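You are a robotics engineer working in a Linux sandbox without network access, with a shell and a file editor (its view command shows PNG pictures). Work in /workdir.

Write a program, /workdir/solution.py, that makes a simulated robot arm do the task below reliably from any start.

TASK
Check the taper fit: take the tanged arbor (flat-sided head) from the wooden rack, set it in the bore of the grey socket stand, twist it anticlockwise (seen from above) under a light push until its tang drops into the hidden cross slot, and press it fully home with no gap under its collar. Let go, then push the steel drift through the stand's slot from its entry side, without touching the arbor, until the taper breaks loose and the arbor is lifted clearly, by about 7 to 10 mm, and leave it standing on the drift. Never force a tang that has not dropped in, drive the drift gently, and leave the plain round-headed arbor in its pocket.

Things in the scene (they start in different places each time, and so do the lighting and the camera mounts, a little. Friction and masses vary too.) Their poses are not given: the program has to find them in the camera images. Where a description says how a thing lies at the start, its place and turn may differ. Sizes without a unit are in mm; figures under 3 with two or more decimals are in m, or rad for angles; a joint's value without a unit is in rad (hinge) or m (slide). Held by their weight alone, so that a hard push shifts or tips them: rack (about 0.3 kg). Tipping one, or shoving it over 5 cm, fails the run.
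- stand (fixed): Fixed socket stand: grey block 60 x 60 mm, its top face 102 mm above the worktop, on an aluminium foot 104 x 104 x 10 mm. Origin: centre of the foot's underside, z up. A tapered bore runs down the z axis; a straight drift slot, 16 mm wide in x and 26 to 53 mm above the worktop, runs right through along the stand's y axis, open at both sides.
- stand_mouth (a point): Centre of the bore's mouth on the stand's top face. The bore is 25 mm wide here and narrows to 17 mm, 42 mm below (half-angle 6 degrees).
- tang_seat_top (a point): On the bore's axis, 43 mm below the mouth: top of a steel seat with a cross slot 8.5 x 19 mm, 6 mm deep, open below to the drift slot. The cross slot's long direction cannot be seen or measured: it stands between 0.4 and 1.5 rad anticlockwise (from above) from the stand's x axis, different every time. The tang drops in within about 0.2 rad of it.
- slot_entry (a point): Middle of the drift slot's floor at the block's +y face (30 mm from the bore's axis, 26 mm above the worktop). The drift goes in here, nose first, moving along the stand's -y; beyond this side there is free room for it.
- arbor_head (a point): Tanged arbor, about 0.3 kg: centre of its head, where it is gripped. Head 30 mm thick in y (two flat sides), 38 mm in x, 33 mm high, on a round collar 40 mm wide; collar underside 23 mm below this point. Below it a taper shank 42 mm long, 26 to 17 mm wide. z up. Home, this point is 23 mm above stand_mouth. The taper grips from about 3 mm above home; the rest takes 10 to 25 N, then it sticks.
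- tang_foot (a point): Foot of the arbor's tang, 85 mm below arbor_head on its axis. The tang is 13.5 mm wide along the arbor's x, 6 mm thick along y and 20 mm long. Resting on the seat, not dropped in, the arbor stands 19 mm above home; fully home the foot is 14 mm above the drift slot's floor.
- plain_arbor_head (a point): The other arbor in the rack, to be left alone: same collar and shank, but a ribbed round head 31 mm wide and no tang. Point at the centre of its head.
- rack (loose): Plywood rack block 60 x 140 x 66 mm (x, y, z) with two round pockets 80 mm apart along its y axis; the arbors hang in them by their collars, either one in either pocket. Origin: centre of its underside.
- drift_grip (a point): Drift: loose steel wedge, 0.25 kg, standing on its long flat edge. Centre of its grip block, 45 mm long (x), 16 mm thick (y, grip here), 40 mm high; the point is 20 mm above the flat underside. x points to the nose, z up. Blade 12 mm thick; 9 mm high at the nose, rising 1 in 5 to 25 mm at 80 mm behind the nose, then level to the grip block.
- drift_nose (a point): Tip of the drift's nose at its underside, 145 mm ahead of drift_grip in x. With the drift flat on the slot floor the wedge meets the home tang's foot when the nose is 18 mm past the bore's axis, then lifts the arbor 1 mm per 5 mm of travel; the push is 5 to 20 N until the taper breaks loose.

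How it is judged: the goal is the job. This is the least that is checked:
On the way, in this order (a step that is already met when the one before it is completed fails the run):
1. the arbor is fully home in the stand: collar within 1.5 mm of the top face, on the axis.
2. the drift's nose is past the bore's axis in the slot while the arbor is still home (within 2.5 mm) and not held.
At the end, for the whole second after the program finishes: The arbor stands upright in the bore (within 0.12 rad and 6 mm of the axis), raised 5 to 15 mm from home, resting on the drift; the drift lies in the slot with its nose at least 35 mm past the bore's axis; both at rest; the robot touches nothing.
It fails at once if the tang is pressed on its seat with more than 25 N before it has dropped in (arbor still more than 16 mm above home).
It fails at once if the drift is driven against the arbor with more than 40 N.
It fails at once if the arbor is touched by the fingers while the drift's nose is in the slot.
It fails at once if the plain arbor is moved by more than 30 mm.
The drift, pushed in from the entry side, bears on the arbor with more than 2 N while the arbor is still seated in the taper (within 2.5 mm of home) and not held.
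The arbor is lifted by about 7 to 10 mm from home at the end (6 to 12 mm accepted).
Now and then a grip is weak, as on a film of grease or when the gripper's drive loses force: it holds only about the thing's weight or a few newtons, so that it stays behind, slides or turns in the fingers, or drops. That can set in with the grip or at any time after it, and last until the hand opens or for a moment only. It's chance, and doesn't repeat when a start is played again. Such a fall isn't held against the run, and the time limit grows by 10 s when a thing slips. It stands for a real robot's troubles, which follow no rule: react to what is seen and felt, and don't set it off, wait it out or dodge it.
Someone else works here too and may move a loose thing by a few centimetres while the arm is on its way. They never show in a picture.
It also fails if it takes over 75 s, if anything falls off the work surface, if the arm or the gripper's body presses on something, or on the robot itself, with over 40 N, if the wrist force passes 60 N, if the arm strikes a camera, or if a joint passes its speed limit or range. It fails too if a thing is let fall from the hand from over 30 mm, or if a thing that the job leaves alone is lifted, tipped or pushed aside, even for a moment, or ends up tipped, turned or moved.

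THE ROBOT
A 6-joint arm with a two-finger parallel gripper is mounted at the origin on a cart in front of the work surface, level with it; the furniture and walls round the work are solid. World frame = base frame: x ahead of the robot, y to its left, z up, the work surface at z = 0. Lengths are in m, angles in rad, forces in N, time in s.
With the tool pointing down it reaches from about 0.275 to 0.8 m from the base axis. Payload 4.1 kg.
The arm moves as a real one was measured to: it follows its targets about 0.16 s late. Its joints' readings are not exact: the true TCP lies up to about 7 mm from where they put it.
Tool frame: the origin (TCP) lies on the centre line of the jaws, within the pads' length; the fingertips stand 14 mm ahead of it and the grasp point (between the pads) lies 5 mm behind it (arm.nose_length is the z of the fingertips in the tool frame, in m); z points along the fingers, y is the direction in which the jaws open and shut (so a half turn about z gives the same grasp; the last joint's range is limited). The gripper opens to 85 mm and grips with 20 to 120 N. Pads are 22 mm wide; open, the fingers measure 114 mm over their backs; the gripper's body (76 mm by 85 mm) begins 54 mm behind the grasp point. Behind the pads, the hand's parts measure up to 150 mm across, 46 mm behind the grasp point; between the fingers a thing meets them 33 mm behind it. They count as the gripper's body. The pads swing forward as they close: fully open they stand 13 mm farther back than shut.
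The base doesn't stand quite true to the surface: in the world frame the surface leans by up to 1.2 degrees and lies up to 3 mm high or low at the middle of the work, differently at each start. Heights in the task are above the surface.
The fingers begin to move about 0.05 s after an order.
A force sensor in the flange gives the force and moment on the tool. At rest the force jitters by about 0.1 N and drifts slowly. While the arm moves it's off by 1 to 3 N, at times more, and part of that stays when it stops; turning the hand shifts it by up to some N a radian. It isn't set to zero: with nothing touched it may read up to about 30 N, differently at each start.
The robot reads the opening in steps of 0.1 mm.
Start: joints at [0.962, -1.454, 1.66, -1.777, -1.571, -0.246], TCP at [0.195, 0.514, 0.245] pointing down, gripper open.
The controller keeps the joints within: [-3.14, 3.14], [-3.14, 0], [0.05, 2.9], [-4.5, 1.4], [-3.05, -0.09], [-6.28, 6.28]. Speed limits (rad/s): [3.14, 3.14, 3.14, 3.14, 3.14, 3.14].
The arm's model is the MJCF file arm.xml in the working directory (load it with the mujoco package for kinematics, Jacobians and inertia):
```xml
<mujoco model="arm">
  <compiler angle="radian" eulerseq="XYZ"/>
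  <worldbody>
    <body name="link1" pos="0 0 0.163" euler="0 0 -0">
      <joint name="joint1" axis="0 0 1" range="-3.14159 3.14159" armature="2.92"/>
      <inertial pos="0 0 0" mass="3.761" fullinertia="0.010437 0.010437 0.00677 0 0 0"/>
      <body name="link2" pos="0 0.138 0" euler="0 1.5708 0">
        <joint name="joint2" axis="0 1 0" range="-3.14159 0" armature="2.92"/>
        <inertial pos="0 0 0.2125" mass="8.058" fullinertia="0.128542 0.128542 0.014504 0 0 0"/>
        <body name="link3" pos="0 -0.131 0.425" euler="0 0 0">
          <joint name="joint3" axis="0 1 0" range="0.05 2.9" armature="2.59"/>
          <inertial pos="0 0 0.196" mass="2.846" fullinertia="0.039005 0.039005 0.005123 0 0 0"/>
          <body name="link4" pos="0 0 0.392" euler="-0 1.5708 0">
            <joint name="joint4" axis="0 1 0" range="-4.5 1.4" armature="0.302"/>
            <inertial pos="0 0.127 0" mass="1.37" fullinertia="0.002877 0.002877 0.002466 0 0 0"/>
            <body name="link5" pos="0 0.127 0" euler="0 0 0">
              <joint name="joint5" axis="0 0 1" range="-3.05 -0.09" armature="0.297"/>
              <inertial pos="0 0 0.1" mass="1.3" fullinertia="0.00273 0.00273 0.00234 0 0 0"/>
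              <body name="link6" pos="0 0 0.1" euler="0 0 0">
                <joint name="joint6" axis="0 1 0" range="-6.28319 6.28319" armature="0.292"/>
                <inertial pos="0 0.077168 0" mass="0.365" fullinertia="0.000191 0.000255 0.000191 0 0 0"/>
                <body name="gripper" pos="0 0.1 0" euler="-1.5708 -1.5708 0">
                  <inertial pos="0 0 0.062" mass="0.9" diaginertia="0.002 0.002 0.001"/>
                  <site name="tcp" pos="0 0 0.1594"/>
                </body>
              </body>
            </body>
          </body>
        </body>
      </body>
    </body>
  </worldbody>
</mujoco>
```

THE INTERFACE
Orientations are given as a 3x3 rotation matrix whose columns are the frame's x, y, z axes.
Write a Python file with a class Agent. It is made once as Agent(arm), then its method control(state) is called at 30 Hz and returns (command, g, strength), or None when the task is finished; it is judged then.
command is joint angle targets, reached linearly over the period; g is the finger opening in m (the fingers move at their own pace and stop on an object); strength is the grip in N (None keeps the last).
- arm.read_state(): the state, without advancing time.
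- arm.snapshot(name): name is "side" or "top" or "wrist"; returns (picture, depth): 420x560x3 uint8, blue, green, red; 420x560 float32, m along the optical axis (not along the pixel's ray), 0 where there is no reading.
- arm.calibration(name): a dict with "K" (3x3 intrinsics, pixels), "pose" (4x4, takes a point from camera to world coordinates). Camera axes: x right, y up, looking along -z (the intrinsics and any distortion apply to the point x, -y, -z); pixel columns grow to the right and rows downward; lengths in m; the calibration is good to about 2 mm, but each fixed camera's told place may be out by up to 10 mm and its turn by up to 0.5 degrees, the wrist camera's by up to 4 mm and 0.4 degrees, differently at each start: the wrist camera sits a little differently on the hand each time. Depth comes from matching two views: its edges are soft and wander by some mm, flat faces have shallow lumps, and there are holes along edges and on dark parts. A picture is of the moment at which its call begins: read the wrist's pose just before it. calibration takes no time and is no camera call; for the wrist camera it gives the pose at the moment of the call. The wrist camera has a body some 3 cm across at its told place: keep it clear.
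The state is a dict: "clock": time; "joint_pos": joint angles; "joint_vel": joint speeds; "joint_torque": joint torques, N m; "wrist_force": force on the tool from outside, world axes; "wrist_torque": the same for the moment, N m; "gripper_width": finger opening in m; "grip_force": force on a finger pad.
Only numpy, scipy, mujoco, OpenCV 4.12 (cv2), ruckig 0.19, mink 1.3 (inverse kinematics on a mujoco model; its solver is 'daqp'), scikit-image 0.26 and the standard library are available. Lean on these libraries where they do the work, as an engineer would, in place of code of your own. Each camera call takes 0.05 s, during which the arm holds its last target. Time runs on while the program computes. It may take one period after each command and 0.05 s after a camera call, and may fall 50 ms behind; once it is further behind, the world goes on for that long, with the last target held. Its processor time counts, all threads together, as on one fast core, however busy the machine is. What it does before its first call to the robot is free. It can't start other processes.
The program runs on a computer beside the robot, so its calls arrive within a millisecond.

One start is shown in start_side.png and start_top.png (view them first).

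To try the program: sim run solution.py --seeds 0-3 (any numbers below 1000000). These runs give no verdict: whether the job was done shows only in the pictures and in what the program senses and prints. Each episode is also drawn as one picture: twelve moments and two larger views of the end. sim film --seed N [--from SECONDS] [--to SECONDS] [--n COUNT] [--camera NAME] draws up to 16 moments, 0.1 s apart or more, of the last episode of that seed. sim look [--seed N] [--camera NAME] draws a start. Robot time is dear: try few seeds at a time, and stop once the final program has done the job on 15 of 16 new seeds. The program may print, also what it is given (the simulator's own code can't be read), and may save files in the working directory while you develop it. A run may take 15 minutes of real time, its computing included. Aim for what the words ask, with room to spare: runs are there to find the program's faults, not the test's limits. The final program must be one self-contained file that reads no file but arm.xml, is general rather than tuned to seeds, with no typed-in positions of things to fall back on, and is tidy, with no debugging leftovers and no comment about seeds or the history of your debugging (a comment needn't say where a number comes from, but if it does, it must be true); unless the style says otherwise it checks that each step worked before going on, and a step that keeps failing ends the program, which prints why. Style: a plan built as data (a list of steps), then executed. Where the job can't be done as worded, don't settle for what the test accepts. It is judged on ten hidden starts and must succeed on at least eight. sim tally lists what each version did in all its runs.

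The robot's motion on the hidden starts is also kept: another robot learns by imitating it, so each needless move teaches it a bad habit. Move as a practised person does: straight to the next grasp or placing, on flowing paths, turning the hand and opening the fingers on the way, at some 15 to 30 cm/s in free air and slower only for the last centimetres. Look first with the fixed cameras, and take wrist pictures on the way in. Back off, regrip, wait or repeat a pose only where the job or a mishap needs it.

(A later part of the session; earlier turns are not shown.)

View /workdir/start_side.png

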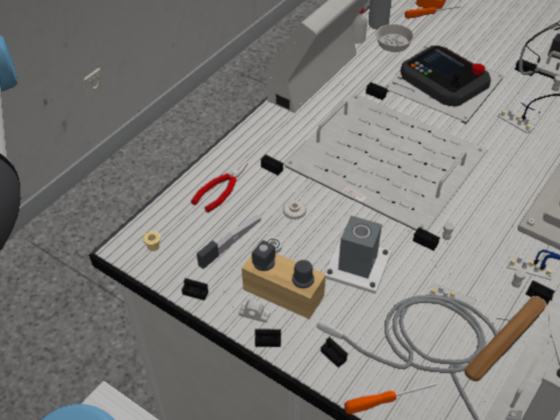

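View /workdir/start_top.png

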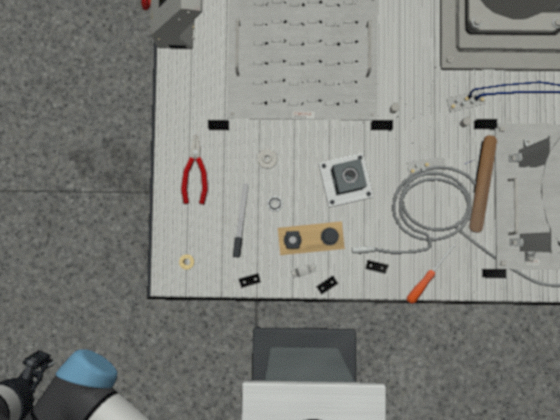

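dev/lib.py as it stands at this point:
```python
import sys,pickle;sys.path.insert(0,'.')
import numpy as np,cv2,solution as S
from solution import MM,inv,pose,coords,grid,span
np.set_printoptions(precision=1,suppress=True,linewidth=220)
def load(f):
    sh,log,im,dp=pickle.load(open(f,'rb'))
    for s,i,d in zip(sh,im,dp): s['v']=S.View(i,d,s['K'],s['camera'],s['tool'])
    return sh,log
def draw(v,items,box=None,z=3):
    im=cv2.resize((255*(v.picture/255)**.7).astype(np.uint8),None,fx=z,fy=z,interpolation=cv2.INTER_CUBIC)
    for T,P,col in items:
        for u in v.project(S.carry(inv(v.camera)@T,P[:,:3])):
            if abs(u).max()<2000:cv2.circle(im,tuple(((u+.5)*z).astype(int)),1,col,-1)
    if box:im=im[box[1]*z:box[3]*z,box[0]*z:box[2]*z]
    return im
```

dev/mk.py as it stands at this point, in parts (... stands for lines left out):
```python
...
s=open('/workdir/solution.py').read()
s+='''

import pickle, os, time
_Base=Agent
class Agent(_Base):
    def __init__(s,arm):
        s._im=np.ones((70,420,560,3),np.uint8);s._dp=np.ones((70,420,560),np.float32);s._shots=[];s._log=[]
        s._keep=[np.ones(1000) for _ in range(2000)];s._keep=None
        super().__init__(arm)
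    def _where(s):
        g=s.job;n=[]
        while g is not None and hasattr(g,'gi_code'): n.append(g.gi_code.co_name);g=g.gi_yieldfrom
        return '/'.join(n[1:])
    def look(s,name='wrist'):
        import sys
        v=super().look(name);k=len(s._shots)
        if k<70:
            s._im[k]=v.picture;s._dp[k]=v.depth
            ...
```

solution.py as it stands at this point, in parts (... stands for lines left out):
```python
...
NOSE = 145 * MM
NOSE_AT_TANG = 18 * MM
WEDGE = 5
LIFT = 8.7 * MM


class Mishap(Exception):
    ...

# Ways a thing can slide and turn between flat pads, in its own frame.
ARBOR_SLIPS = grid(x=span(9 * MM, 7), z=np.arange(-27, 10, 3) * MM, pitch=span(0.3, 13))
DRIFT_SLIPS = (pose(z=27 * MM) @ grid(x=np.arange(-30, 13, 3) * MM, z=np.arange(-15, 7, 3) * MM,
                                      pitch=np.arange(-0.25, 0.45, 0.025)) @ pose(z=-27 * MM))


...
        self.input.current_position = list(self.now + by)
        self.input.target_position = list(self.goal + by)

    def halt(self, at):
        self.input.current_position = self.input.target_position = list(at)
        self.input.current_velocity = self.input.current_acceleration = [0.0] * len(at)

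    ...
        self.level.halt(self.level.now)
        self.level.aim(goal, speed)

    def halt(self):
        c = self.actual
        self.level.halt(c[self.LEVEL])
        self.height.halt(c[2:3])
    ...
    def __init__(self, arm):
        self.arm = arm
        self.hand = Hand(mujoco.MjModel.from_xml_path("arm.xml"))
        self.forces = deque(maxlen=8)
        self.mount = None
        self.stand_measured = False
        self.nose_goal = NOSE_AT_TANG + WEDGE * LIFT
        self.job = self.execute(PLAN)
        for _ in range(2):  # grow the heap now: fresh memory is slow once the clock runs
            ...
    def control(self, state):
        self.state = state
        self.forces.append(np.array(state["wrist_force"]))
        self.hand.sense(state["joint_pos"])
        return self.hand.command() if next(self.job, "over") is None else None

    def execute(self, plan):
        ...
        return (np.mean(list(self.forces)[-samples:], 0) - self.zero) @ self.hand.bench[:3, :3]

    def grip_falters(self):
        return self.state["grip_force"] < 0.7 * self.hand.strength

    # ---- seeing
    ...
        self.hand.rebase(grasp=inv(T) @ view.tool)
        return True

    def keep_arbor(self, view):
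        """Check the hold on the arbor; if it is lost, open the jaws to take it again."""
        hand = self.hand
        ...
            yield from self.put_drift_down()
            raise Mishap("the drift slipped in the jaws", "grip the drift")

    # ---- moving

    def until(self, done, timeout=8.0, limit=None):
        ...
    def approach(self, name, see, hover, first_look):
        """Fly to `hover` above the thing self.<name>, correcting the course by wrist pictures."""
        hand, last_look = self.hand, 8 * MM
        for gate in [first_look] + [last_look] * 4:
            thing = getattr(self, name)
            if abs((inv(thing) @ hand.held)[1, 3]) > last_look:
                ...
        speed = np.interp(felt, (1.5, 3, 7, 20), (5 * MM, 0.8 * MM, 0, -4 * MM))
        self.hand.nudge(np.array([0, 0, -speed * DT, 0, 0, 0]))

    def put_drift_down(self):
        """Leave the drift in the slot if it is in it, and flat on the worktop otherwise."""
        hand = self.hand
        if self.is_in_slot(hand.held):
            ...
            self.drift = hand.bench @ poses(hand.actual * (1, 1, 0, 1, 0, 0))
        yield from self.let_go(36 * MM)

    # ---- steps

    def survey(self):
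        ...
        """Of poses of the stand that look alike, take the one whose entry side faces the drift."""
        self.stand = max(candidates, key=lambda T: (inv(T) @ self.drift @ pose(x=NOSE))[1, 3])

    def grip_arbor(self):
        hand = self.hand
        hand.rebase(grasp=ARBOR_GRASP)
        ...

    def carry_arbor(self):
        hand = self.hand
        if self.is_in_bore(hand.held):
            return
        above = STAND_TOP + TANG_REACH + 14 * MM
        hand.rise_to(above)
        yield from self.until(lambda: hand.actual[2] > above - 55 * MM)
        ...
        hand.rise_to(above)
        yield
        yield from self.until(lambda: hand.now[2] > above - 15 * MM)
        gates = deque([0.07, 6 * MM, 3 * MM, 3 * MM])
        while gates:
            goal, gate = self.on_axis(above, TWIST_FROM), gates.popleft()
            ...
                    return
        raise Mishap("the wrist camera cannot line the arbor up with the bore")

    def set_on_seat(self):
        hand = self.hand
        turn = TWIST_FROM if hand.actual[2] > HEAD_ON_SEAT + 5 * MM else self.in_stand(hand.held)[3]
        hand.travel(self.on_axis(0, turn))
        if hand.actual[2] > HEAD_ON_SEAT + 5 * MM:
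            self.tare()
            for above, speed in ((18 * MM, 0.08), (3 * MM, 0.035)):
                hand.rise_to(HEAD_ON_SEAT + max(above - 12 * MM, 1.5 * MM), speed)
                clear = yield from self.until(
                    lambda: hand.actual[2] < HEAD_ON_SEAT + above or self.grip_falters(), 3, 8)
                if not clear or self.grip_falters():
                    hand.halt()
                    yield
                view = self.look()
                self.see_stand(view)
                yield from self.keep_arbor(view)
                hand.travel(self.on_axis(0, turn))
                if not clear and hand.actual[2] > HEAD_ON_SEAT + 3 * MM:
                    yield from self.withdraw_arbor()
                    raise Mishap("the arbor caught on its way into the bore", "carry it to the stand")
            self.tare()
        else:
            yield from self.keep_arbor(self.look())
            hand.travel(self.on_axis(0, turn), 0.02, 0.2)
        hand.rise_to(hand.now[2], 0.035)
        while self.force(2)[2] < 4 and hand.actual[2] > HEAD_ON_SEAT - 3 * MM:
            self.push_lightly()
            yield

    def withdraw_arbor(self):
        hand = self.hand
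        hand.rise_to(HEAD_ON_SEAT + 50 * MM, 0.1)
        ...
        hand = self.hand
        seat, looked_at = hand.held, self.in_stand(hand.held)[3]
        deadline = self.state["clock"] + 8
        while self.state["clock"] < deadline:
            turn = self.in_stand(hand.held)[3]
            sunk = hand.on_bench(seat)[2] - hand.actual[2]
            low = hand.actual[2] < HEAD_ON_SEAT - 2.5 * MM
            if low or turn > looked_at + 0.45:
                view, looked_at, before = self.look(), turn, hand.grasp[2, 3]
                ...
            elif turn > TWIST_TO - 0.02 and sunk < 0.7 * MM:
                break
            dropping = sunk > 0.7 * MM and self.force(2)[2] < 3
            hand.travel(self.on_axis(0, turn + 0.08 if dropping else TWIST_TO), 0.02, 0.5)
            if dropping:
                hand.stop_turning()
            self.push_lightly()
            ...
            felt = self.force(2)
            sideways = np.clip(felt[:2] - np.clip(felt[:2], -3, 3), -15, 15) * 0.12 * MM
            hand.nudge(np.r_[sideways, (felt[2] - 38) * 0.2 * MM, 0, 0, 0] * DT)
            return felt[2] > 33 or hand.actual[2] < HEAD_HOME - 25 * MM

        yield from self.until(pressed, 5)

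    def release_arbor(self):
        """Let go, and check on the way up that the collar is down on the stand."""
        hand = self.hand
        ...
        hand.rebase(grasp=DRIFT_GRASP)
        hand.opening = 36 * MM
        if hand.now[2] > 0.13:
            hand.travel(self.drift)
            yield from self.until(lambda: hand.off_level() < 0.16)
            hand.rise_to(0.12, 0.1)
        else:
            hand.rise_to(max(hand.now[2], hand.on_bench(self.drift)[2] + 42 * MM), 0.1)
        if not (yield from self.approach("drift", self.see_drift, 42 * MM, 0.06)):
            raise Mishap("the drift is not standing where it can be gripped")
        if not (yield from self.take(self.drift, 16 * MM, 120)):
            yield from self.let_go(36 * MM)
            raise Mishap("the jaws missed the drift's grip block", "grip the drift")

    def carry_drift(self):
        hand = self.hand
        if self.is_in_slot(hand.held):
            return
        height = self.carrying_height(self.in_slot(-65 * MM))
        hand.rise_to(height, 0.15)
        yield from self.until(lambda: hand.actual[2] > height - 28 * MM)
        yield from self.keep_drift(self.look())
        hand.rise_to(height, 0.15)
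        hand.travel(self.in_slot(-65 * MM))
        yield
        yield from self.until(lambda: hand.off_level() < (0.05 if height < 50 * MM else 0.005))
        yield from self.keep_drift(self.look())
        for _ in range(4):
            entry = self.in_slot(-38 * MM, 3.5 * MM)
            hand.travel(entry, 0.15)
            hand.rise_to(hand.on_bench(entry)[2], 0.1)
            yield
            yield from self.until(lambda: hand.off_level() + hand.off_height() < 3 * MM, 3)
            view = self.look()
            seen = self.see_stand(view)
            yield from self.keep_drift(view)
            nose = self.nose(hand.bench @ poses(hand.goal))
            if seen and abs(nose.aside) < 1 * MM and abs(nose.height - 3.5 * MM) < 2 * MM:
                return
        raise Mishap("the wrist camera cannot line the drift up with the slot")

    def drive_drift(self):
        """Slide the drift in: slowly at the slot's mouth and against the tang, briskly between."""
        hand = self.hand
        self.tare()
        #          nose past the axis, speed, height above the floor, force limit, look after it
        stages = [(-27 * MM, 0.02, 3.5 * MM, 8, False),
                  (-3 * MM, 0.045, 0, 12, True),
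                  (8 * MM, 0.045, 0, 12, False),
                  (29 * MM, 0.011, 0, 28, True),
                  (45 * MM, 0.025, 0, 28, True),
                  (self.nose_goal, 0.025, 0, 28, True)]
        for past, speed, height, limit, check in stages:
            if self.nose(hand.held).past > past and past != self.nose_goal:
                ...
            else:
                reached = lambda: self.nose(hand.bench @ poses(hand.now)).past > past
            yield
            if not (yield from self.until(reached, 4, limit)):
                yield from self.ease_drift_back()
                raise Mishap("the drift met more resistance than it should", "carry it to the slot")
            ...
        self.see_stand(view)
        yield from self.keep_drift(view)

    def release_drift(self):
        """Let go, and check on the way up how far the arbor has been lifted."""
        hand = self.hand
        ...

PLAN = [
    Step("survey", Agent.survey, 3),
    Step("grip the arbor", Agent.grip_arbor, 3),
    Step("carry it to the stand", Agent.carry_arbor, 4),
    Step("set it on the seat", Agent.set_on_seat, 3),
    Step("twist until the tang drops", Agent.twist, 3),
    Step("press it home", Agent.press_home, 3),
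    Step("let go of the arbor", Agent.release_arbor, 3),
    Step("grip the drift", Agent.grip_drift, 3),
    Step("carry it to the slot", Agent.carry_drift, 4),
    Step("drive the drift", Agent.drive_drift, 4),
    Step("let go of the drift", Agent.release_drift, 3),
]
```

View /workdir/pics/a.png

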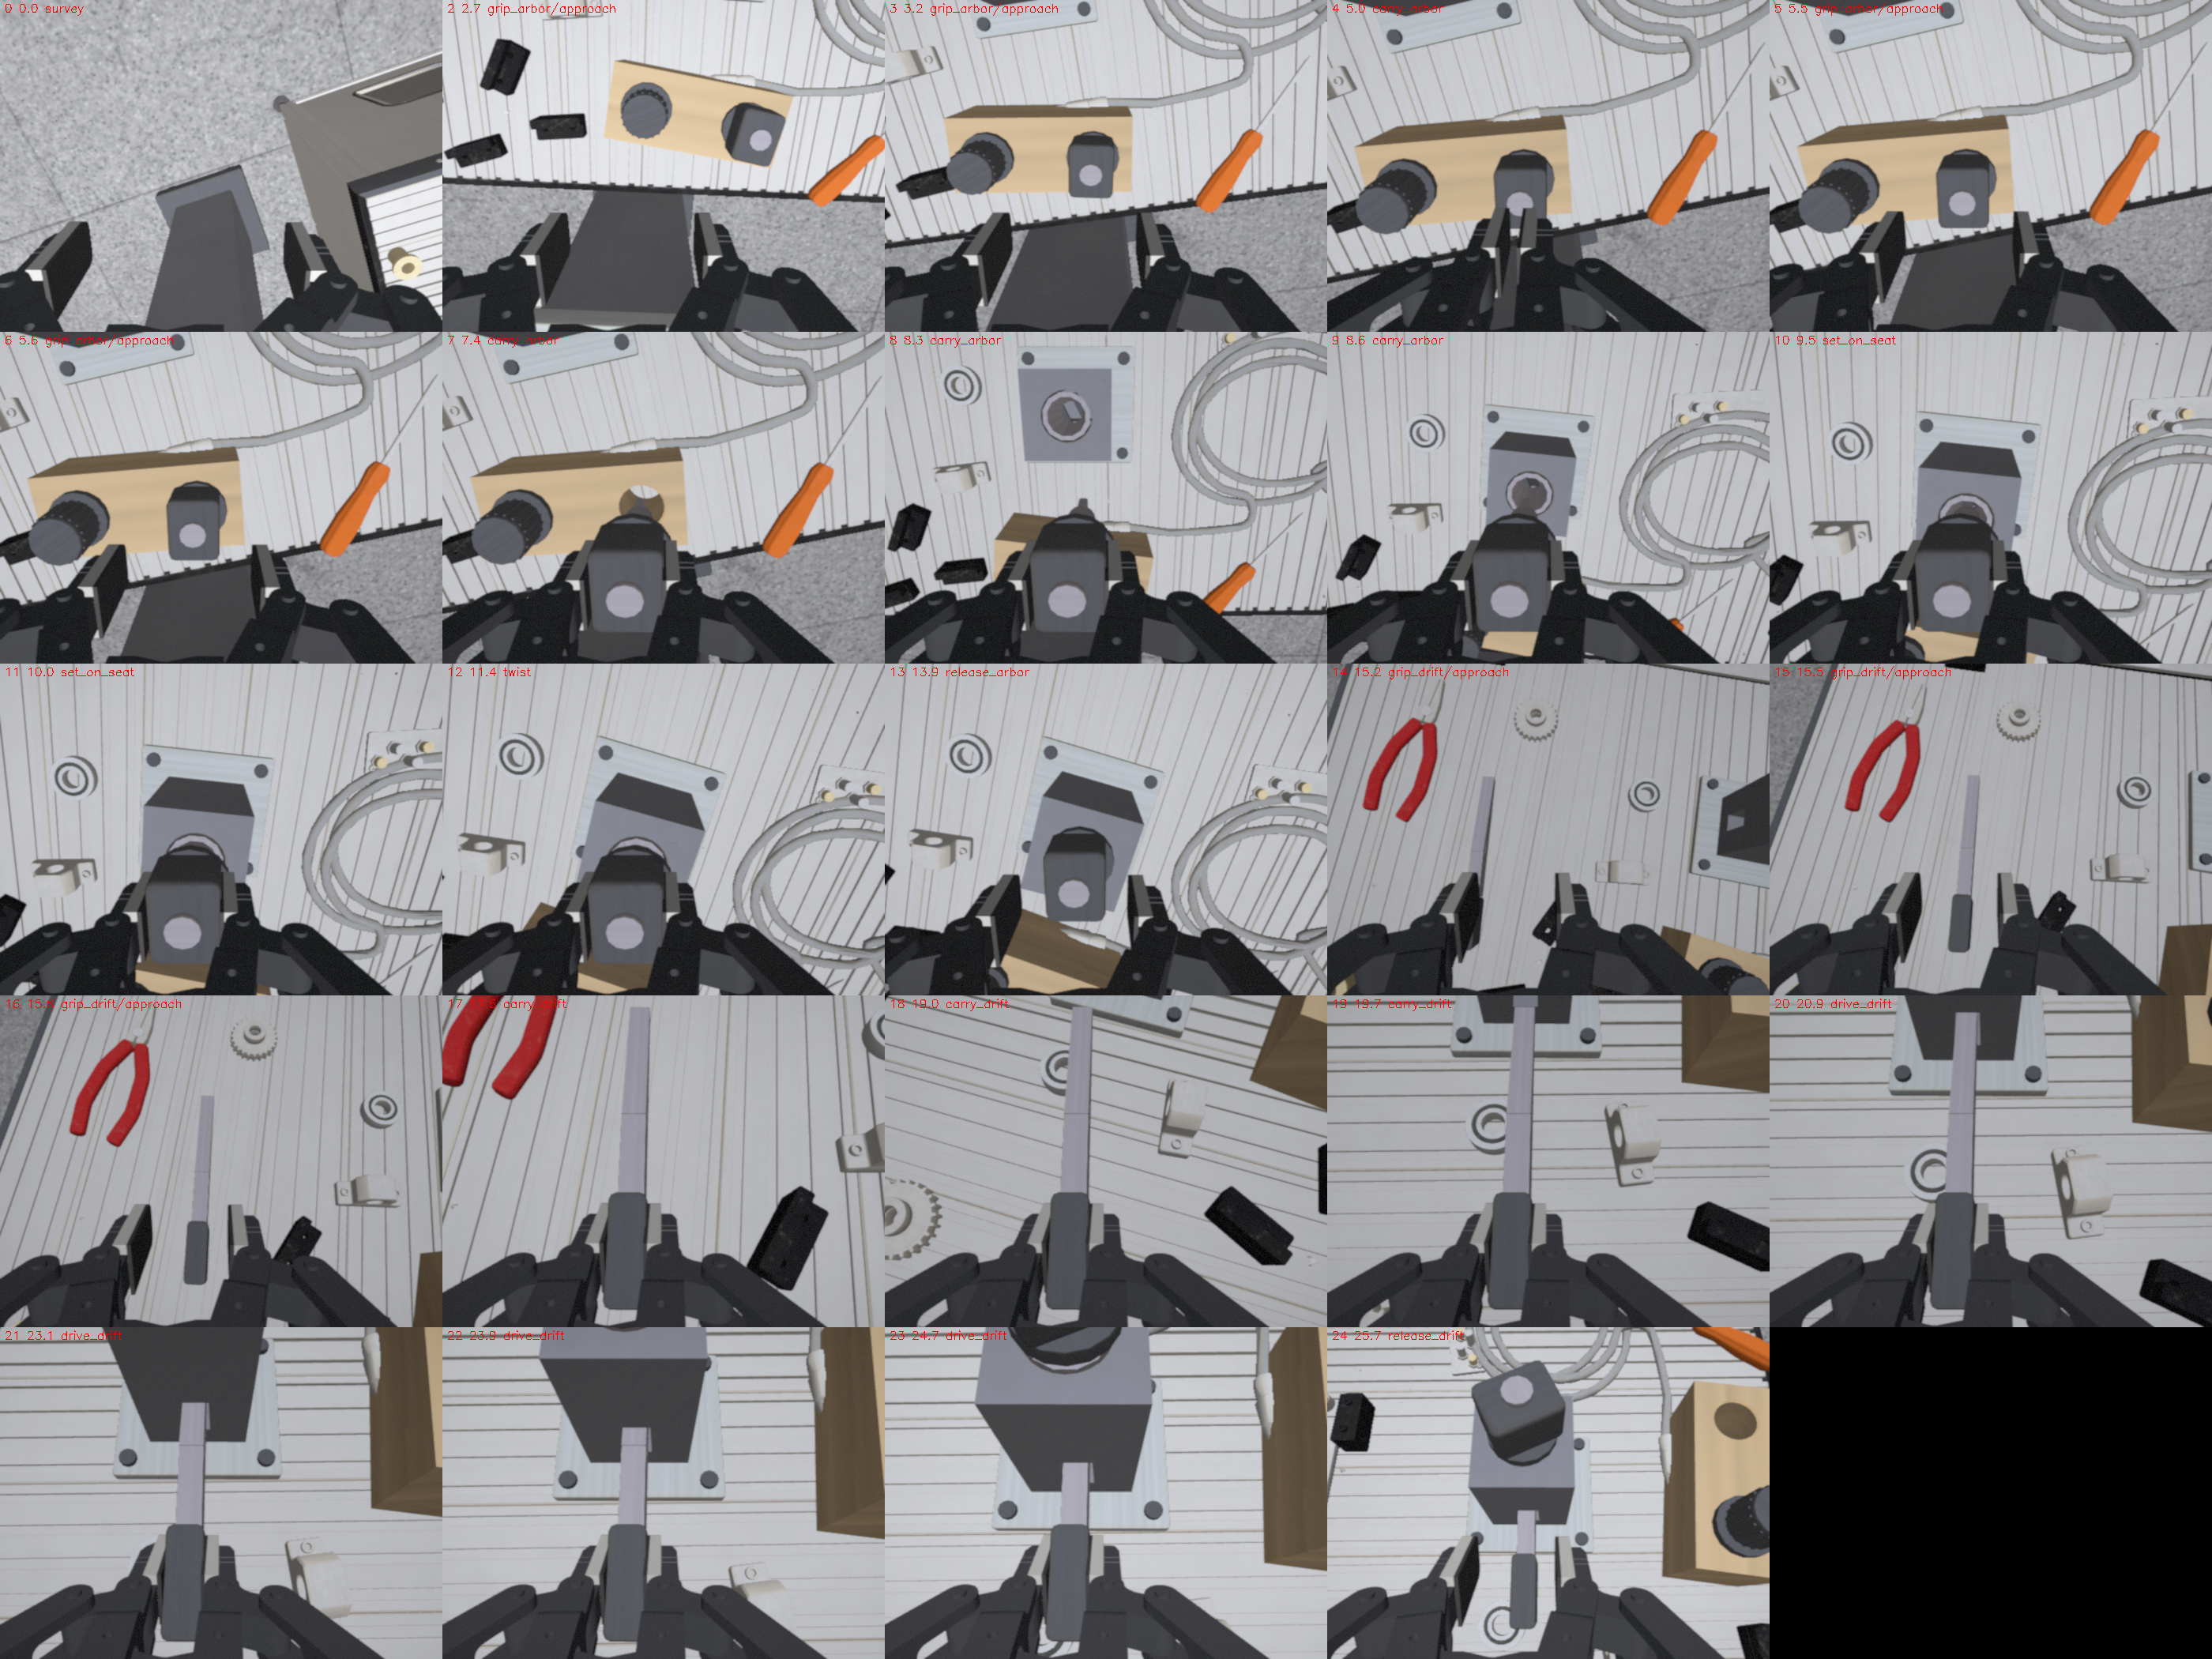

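```bash
cd /workdir; python - <<'E'
s=open('solution.py').read()
def sub(a,b,new):
    global s
    i=s.index(a);j=s.index(b,i);s=s[:i]+new+s[j:]
def rep(a,b):
    global s
    assert a in s,a
    s=s.replace(a,b)
rep("LIFT = 8.7 * MM\n","LIFT = 8.5 * MM\nWEDGE_GIVE = 1.1 * MM  # the arbor ends this much lower than the wedge's shape says\n")
rep("NOSE_AT_TANG + WEDGE * LIFT","NOSE_AT_TANG + WEDGE * (LIFT + WEDGE_GIVE)")
rep("z=np.arange(-15, 7, 3) * MM,\n                                      pitch=np.arange(-0.25, 0.45, 0.025))","z=np.arange(-27, 7, 3) * MM,\n                                      pitch=np.arange(-0.27, 0.5, 0.03))")
rep('''    def halt(self, at):
''','''    def brake(self):
        v, a = np.array(self.input.current_velocity), np.array(self.input.max_acceleration)
        self.input.target_position = list(self.now + v * (abs(v) / (2 * a) + 0.1))

    def halt(self, at):
''')
rep('''    def halt(self):
        c = self.actual''','''    def brake(self):
        self.level.brake()
        self.height.brake()

    def halt(self):
        """Stop dead where the hand really is, which also lets go of any contact force."""
        c = self.actual''')
rep("        self.forces = deque(maxlen=8)\n","        self.forces, self.grips = deque(maxlen=8), deque(maxlen=2)\n")
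rep('''        self.hand.sense(state["joint_pos"])
        return''','''        self.grips.append(state["grip_force"])
        self.hand.sense(state["joint_pos"])
        return''')
rep('''self.state["grip_force"] < 0.7 * self.hand.strength''','''max(self.grips) < 0.6 * self.hand.strength''')

sub('    def keep_arbor(','    # ---- moving','''    # ---- keeping hold

    def keep_arbor(self, view):
        """Check the hold on the arbor by a picture; if it is lost, go back to grip it."""
        hand = self.hand
        if not self.see_held(view, HELD_ARBOR, ARBOR_SLIPS) or hand.grasp[2, 3] > 22 * MM:
            yield from self.leave_arbor("the arbor slipped out of the jaws")

    def leave_arbor(self, why):
        hand = self.hand
        hand.brake()
        if np.hypot(*self.in_stand(hand.held)[:2]) < 0.03:
            self.arbor = self.on_axis(HEAD_ON_SEAT, self.in_stand(hand.held)[3])
        yield from self.let_go(58 * MM)
        raise Mishap(why, "grip the arbor")

    def keep_drift(self, view):
        """Check the hold on the drift by a picture; if it has slipped far, grip it afresh."""
        hand = self.hand
        seen = self.see_held(view, self.drift_in_view(view, hand.held), DRIFT_SLIPS)
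        slid = np.linalg.norm((hand.grasp - DRIFT_GRASP)[:3, 3])
        turned = abs(coords(hand.grasp @ inv(DRIFT_GRASP))[4])
        if seen and slid < 8 * MM and turned < 0.1 and not self.grip_falters():
            return
        yield from self.put_drift_down()
        view = self.look()
        seen = self.see_held(view, self.drift_in_view(view, hand.held), DRIFT_SLIPS)
        self.drift = hand.held
        hand.rebase(grasp=DRIFT_GRASP)
        if seen and (yield from self.take(self.drift, 16 * MM, 120)):
            raise Mishap("the drift slipped and was gripped afresh", "carry it to the slot")
        yield from self.let_go(36 * MM)
        raise Mishap("the drift slipped out of the jaws", "grip the drift")

    def put_drift_down(self):
        """Let the drift rest where it is, with the jaws just open so that it cannot topple."""
        hand = self.hand
        hand.brake()
        past = self.nose(hand.held).past
        if not self.is_in_slot(hand.held) or past < NOSE_AT_TANG - 5 * MM:
            sunk = max(0.0, (hand.grasp - DRIFT_GRASP)[2, 3])
            if self.is_in_slot(hand.held):
                hand.travel(hand.held @ pose(x=-past - 42 * MM), 0.06)
            yield from self.until(lambda: hand.off_level() < 3 * MM, 2)
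            # Held gently, a drift that hangs nose down swings flat as it meets the worktop.
            hand.rebase(grasp=DRIFT_GRASP)
            hand.travel(hand.bench @ poses(hand.now * (1, 1, 1, 1, 0, 0)))
            hand.strength = 20
            self.tare()
            for height, speed in ((sunk + 12 * MM, 0.05), (sunk, 0.02)):
                hand.rise_to(min(height, hand.now[2]), speed)
                if not (yield from self.until(lambda: hand.off_height() < 2 * MM, 3, 10)):
                    break
        hand.opening = 24 * MM
        yield from self.until(lambda: False, 0.35)

''')
sub('    def put_drift_down(self):\n        """Leave the drift in the slot if','    # ---- steps','')
sub('        for gate in [first_look]','    def take(','''        gate = first_look
        for _ in range(6):
            thing = getattr(self, name)
            if abs((inv(thing) @ hand.held)[1, 3]) > last_look:
                yield from self.until(lambda: hand.actual[2] > hand.on_bench(thing)[2] + hover - 5 * MM)
            hand.travel(thing)
            yield from self.until(lambda: hand.off_level() < gate)
            seen = see(self.look())
            if seen is not None:
                setattr(self, name, seen)
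                hand.travel(seen)
                hand.rise_to(hand.on_bench(seen)[2] + hover, 0.12)
                if gate == last_look and np.linalg.norm((seen - thing)[:2, 3]) < 6 * MM:
                    return True
            gate = max(gate / 4, last_look) if seen is None else last_look
            yield
        return False

''')
sub('        above = STAND_TOP + TANG_REACH + 14 * MM','        gates = deque','''        above, start = STAND_TOP + TANG_REACH + 14 * MM, hand.now[2]
        hand.rise_to(above)
        yield from self.until(lambda: hand.actual[2] > above - 55 * MM or self.grip_falters())
        if not self.grip_falters():
            yield from self.keep_arbor(self.look())
            hand.rise_to(above)
            yield
            yield from self.until(lambda: hand.now[2] > above - 15 * MM or self.grip_falters())
        if self.grip_falters() and start < HEAD_ON_SEAT:
            hand.rise_to(start + 6 * MM, 0.1)
            yield from self.until(lambda: hand.off_height() < 6 * MM, 3, 15)
            yield from self.leave_arbor("the grip on the arbor gave way")
''')
rep('''        if self.is_in_bore(hand.held):
            return
        above''','''        if self.is_in_bore(hand.held):
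            return (yield from self.keep_arbor(self.look()))
        above''')
sub('    def set_on_seat(','    def withdraw_arbor','''    def set_on_seat(self):
        """Lower the arbor in ever slower stages, checking its place in the jaws after each."""
        hand = self.hand
        turn = self.in_stand(hand.held)[3] if self.is_in_bore(hand.held) else TWIST_FROM
        hand.travel(self.on_axis(0, turn), 0.05, 0.5)
        self.tare()
        while hand.actual[2] > HEAD_ON_SEAT + 4 * MM:
            far, weak = hand.actual[2] > HEAD_ON_SEAT + 19 * MM, self.grip_falters()
            aim, check, speed = (6 * MM, 18 * MM, 0.08) if far else (1.5 * MM, 3 * MM, 0.03)
            hand.rise_to(HEAD_ON_SEAT + aim, speed)
            clear = yield from self.until(
                lambda: hand.actual[2] < HEAD_ON_SEAT + check or self.grip_falters() != weak, 3, 8)
            view = self.look()
            self.see_stand(view)
            yield from self.keep_arbor(view)
            hand.travel(self.on_axis(0, turn), 0.05, 0.5)
            if not clear and hand.actual[2] > HEAD_ON_SEAT + 4 * MM:
                yield from self.withdraw_arbor()
                raise Mishap("the arbor caught on its way into the bore", "carry it to the stand")
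        hand.rise_to(hand.now[2], 0.03)
        while self.force(2)[2] < 4 and hand.actual[2] > HEAD_ON_SEAT - 3 * MM:
            self.push_lightly()
            yield

''')
rep('''        while self.state["clock"] < deadline:
''','''        while self.state["clock"] < deadline:
            if self.grip_falters():
                yield from self.leave_arbor("the grip on the arbor gave way")
''')
rep('''            hand.travel(self.on_axis(0, turn + 0.08 if dropping else TWIST_TO), 0.02, 0.5)
''','''            hand.travel(self.on_axis(0, TWIST_TO), 0.02, 0.5)
''')
rep('''return felt[2] > 33 or hand.actual[2] < HEAD_HOME - 25 * MM''','''return felt[2] > 33 or hand.actual[2] < HEAD_HOME - 25 * MM or self.grip_falters()''')
rep('''self.approach("drift", self.see_drift, 42 * MM, 0.06)''','''self.approach("drift", self.see_drift, 42 * MM, 0.11)''')
rep('''            hand.travel(self.drift)
            yield from self.until(lambda: hand.off_level() < 0.16)
            hand.rise_to(0.12, 0.1)
''','''            hand.travel(self.drift)
            yield from self.until(lambda: hand.off_level() < 0.2)
            hand.rise_to(0.135, 0.1)
''')
sub('    def carry_drift(','    def drive_drift','''    def carry_drift(self):
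        hand = self.hand
        if self.is_in_slot(hand.held):
            # Bring it level by turning it about the slot's lip.
            past = self.nose(hand.held).past
            level = self.in_slot(past, 3.5 * MM if past < -20 * MM else 0)
            hand.travel(level, 0.02, 0.2)
            hand.rise_to(hand.on_bench(level)[2], 0.2 * (NOSE - past - 30 * MM))
            yield from self.until(lambda: hand.off_level() + hand.off_height() < 2 * MM, 2)
            return (yield from self.keep_drift(self.look()))

        def carry_until(done):
            yield
            yield from self.until(lambda: done() or self.grip_falters(), 4)
            view = self.look()
            yield from self.keep_drift(view)
            return view

        before_foot = self.in_slot(-65 * MM)
        far = np.linalg.norm((before_foot - hand.held)[:2, 3]) > 35 * MM
        height = self.carrying_height(before_foot) if far else SLOT_FLOOR + 3.5 * MM
        hand.rise_to(height, 0.15)
        yield from carry_until(lambda: hand.actual[2] > height - 28 * MM + (0 if far else 15 * MM))
        if far:
            hand.rise_to(height, 0.15)
            hand.travel(before_foot)
            yield from carry_until(lambda: hand.off_level() < (0.05 if height < 50 * MM else 0.005))
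        for _ in range(4):
            entry = self.in_slot(-38 * MM, 3.5 * MM)
            hand.travel(entry, 0.15)
            hand.rise_to(hand.on_bench(entry)[2], 0.1)
            seen = self.see_stand((yield from carry_until(lambda: hand.off_level() + hand.off_height() < 3 * MM)))
            nose = self.nose(hand.bench @ poses(hand.goal))
            if seen and abs(nose.aside) < 1 * MM and abs(nose.height - 3.5 * MM) < 2 * MM:
                return
        raise Mishap("the wrist camera cannot line the drift up with the slot")

''')
rep('''self.until(reached, 4, limit)):''','''self.until(lambda: reached() or self.grip_falters(), 4, limit)):''')
rep('''            if check:
                view''','''            if check or self.grip_falters():
                view''')
open('solution.py','w').write(s)

m=open('dev/mk.py').read()
m=m.replace("        h=s.hand\n","""        h=s.hand
        if r is not None: r=s._inject(st,r)
""").replace("    def _where(s):","""    def _inject(s,st,r):
        # FAULTS[key] = list of [step, delay, duration or None, opening]
        if not hasattr(s,'_f'):
            s._f=[list(f)+[None,False] for f in FAULTS.get('%d'%abs(st['wrist_force'][0]*1e4),[])]
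        w=s._where().split('/')[0]
        for f in s._f:
            if f[5]: continue
            if f[4] is None and w==f[0]: f[4]=st['clock']+f[1]
            if f[4] is not None and st['clock']>=f[4]:
                if r[1]>0.005 or (f[2] and st['clock']>f[4]+f[2]): f[5]=True;print('   [fault %s %.1f..%.1f]'%(f[0],f[4],st['clock']))
                else: r=(r[0],f[3],r[2])
        return r
    def _where(s):""").replace("import pickle, os, time\n","import pickle, os, time\nFAULTS='''+(sys.argv[1] if len(sys.argv)>1 else '{}')+'''\n").replace("s=open(","import sys\ns=open(",1)
open('dev/mk.py','w').write(m)
E
cat > dev/v11.py <<'E'
from lib import *
import glob
for f in sorted(glob.glob('data/r_*')):
    sh,log=load(f);r=[]
    for tag,key in (('grip_arbor','arbor'),('release_arbor','stand'),('release_drift','stand')):
        k=max(i for i,s in enumerate(sh) if s['tag'].startswith(tag));s=sh[k];v=s['v'];T=s[key].copy();b=v.worktop(s['bench'],.001)
        P=v.cloud(b,1);c=(inv(b)@T)[:2,3];R=np.linalg.norm(P[:,:2]-c,axis=1);base=.066 if key=='arbor' else .102
        z0=np.median(P[(R>.023)&(R<.034)&(abs(P[:,2]-base)<.002),2]);md=lambda m:(np.median(P[m,2])-z0)*1e3
        r.append([z0*1e3,md((R<.004)&(P[:,2]>base+.035)),md((R>.0105)&(R<.013)&(P[:,2]>base+.035))])
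    print(f,np.array(r).round(2).tolist())
E
python dev/v11.py
python dev/mk.py "{'53342':[['carry_drift',1.0,None,0.0157]],'135792':[['twist',0.3,None,0.0298],['drive_drift',2.2,None,0.0157]]}"; cp -r data data_a; rm data/r_*; sim run dev/run.py --seeds 3-4
```

```text
data/r_135792.pkl [[66.5, 43.83, 40.16], [102.63, 43.87, 40.36], [102.55, 51.73, 48.1]]
data/r_23018.pkl [[66.14, 43.54, 40.04], [102.02, 43.8, 40.18], [102.01, 51.02, 47.33]]
data/r_53342.pkl [[66.43, 43.79, 40.05], [102.35, 43.93, 40.36], [102.37, 50.53, 46.85]]
data/r_55432.pkl [[66.27, 43.47, 39.91], [102.22, 43.93, 40.29], [102.22, 51.02, 47.43]]
seed 3: ran (28.73 s, 0.12 s of it while the program computed)
  peaks (forces smoothed over 0.04 s; joint_speed as a share of its limit): {'wrist_N': 32.44, 'joint_speed': 0.46}; upsets: ['drift was moved 25 mm at 1.3 s']
  printed:
    Gap under the collar: 0.5 mm.
       [fault carry_drift 15.8..18.1]
    19.2 s, 'carry it to the slot': the drift slipped and was gripped afresh; back to 'carry it to the slot'.
    25.9 s, 'drive the drift': the drift stopped short; back to 'drive the drift'.
    The arbor stands 8.8 mm above home.
    log /workdir/data/r_53342.pkl end 27.3
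seed 4: ran (37.0 s)
  peaks (forces smoothed over 0.04 s; joint_speed as a share of its limit): {'wrist_N': 34.86, 'joint_speed': 0.55}
  printed:
       [fault twist 8.1..8.2]
    8.4 s, 'twist until the tang drops': the grip on the arbor gave way; back to 'grip the arbor'.
    Gap under the collar: 0.6 mm.
    21.4 s, 'carry it to the slot': the drift slipped and was gripped afresh; back to 'carry it to the slot'.
       [fault drive_drift 26.1..26.2]
    27.5 s, 'drive the drift': the drift slipped and was gripped afresh; back to 'carry it to the slot'.
    30.1 s, 'carry it to the slot': the drift slipped and was gripped afresh; back to 'carry it to the slot'.
    The arbor stands 9.0 mm above home.
    log /workdir/data/r_135792.pkl end 35.6
seed 3 drawn, picture: /workdir/pics/film_18_3.png
seed 4 drawn, picture: /workdir/pics/film_18_4.png
2 run
```

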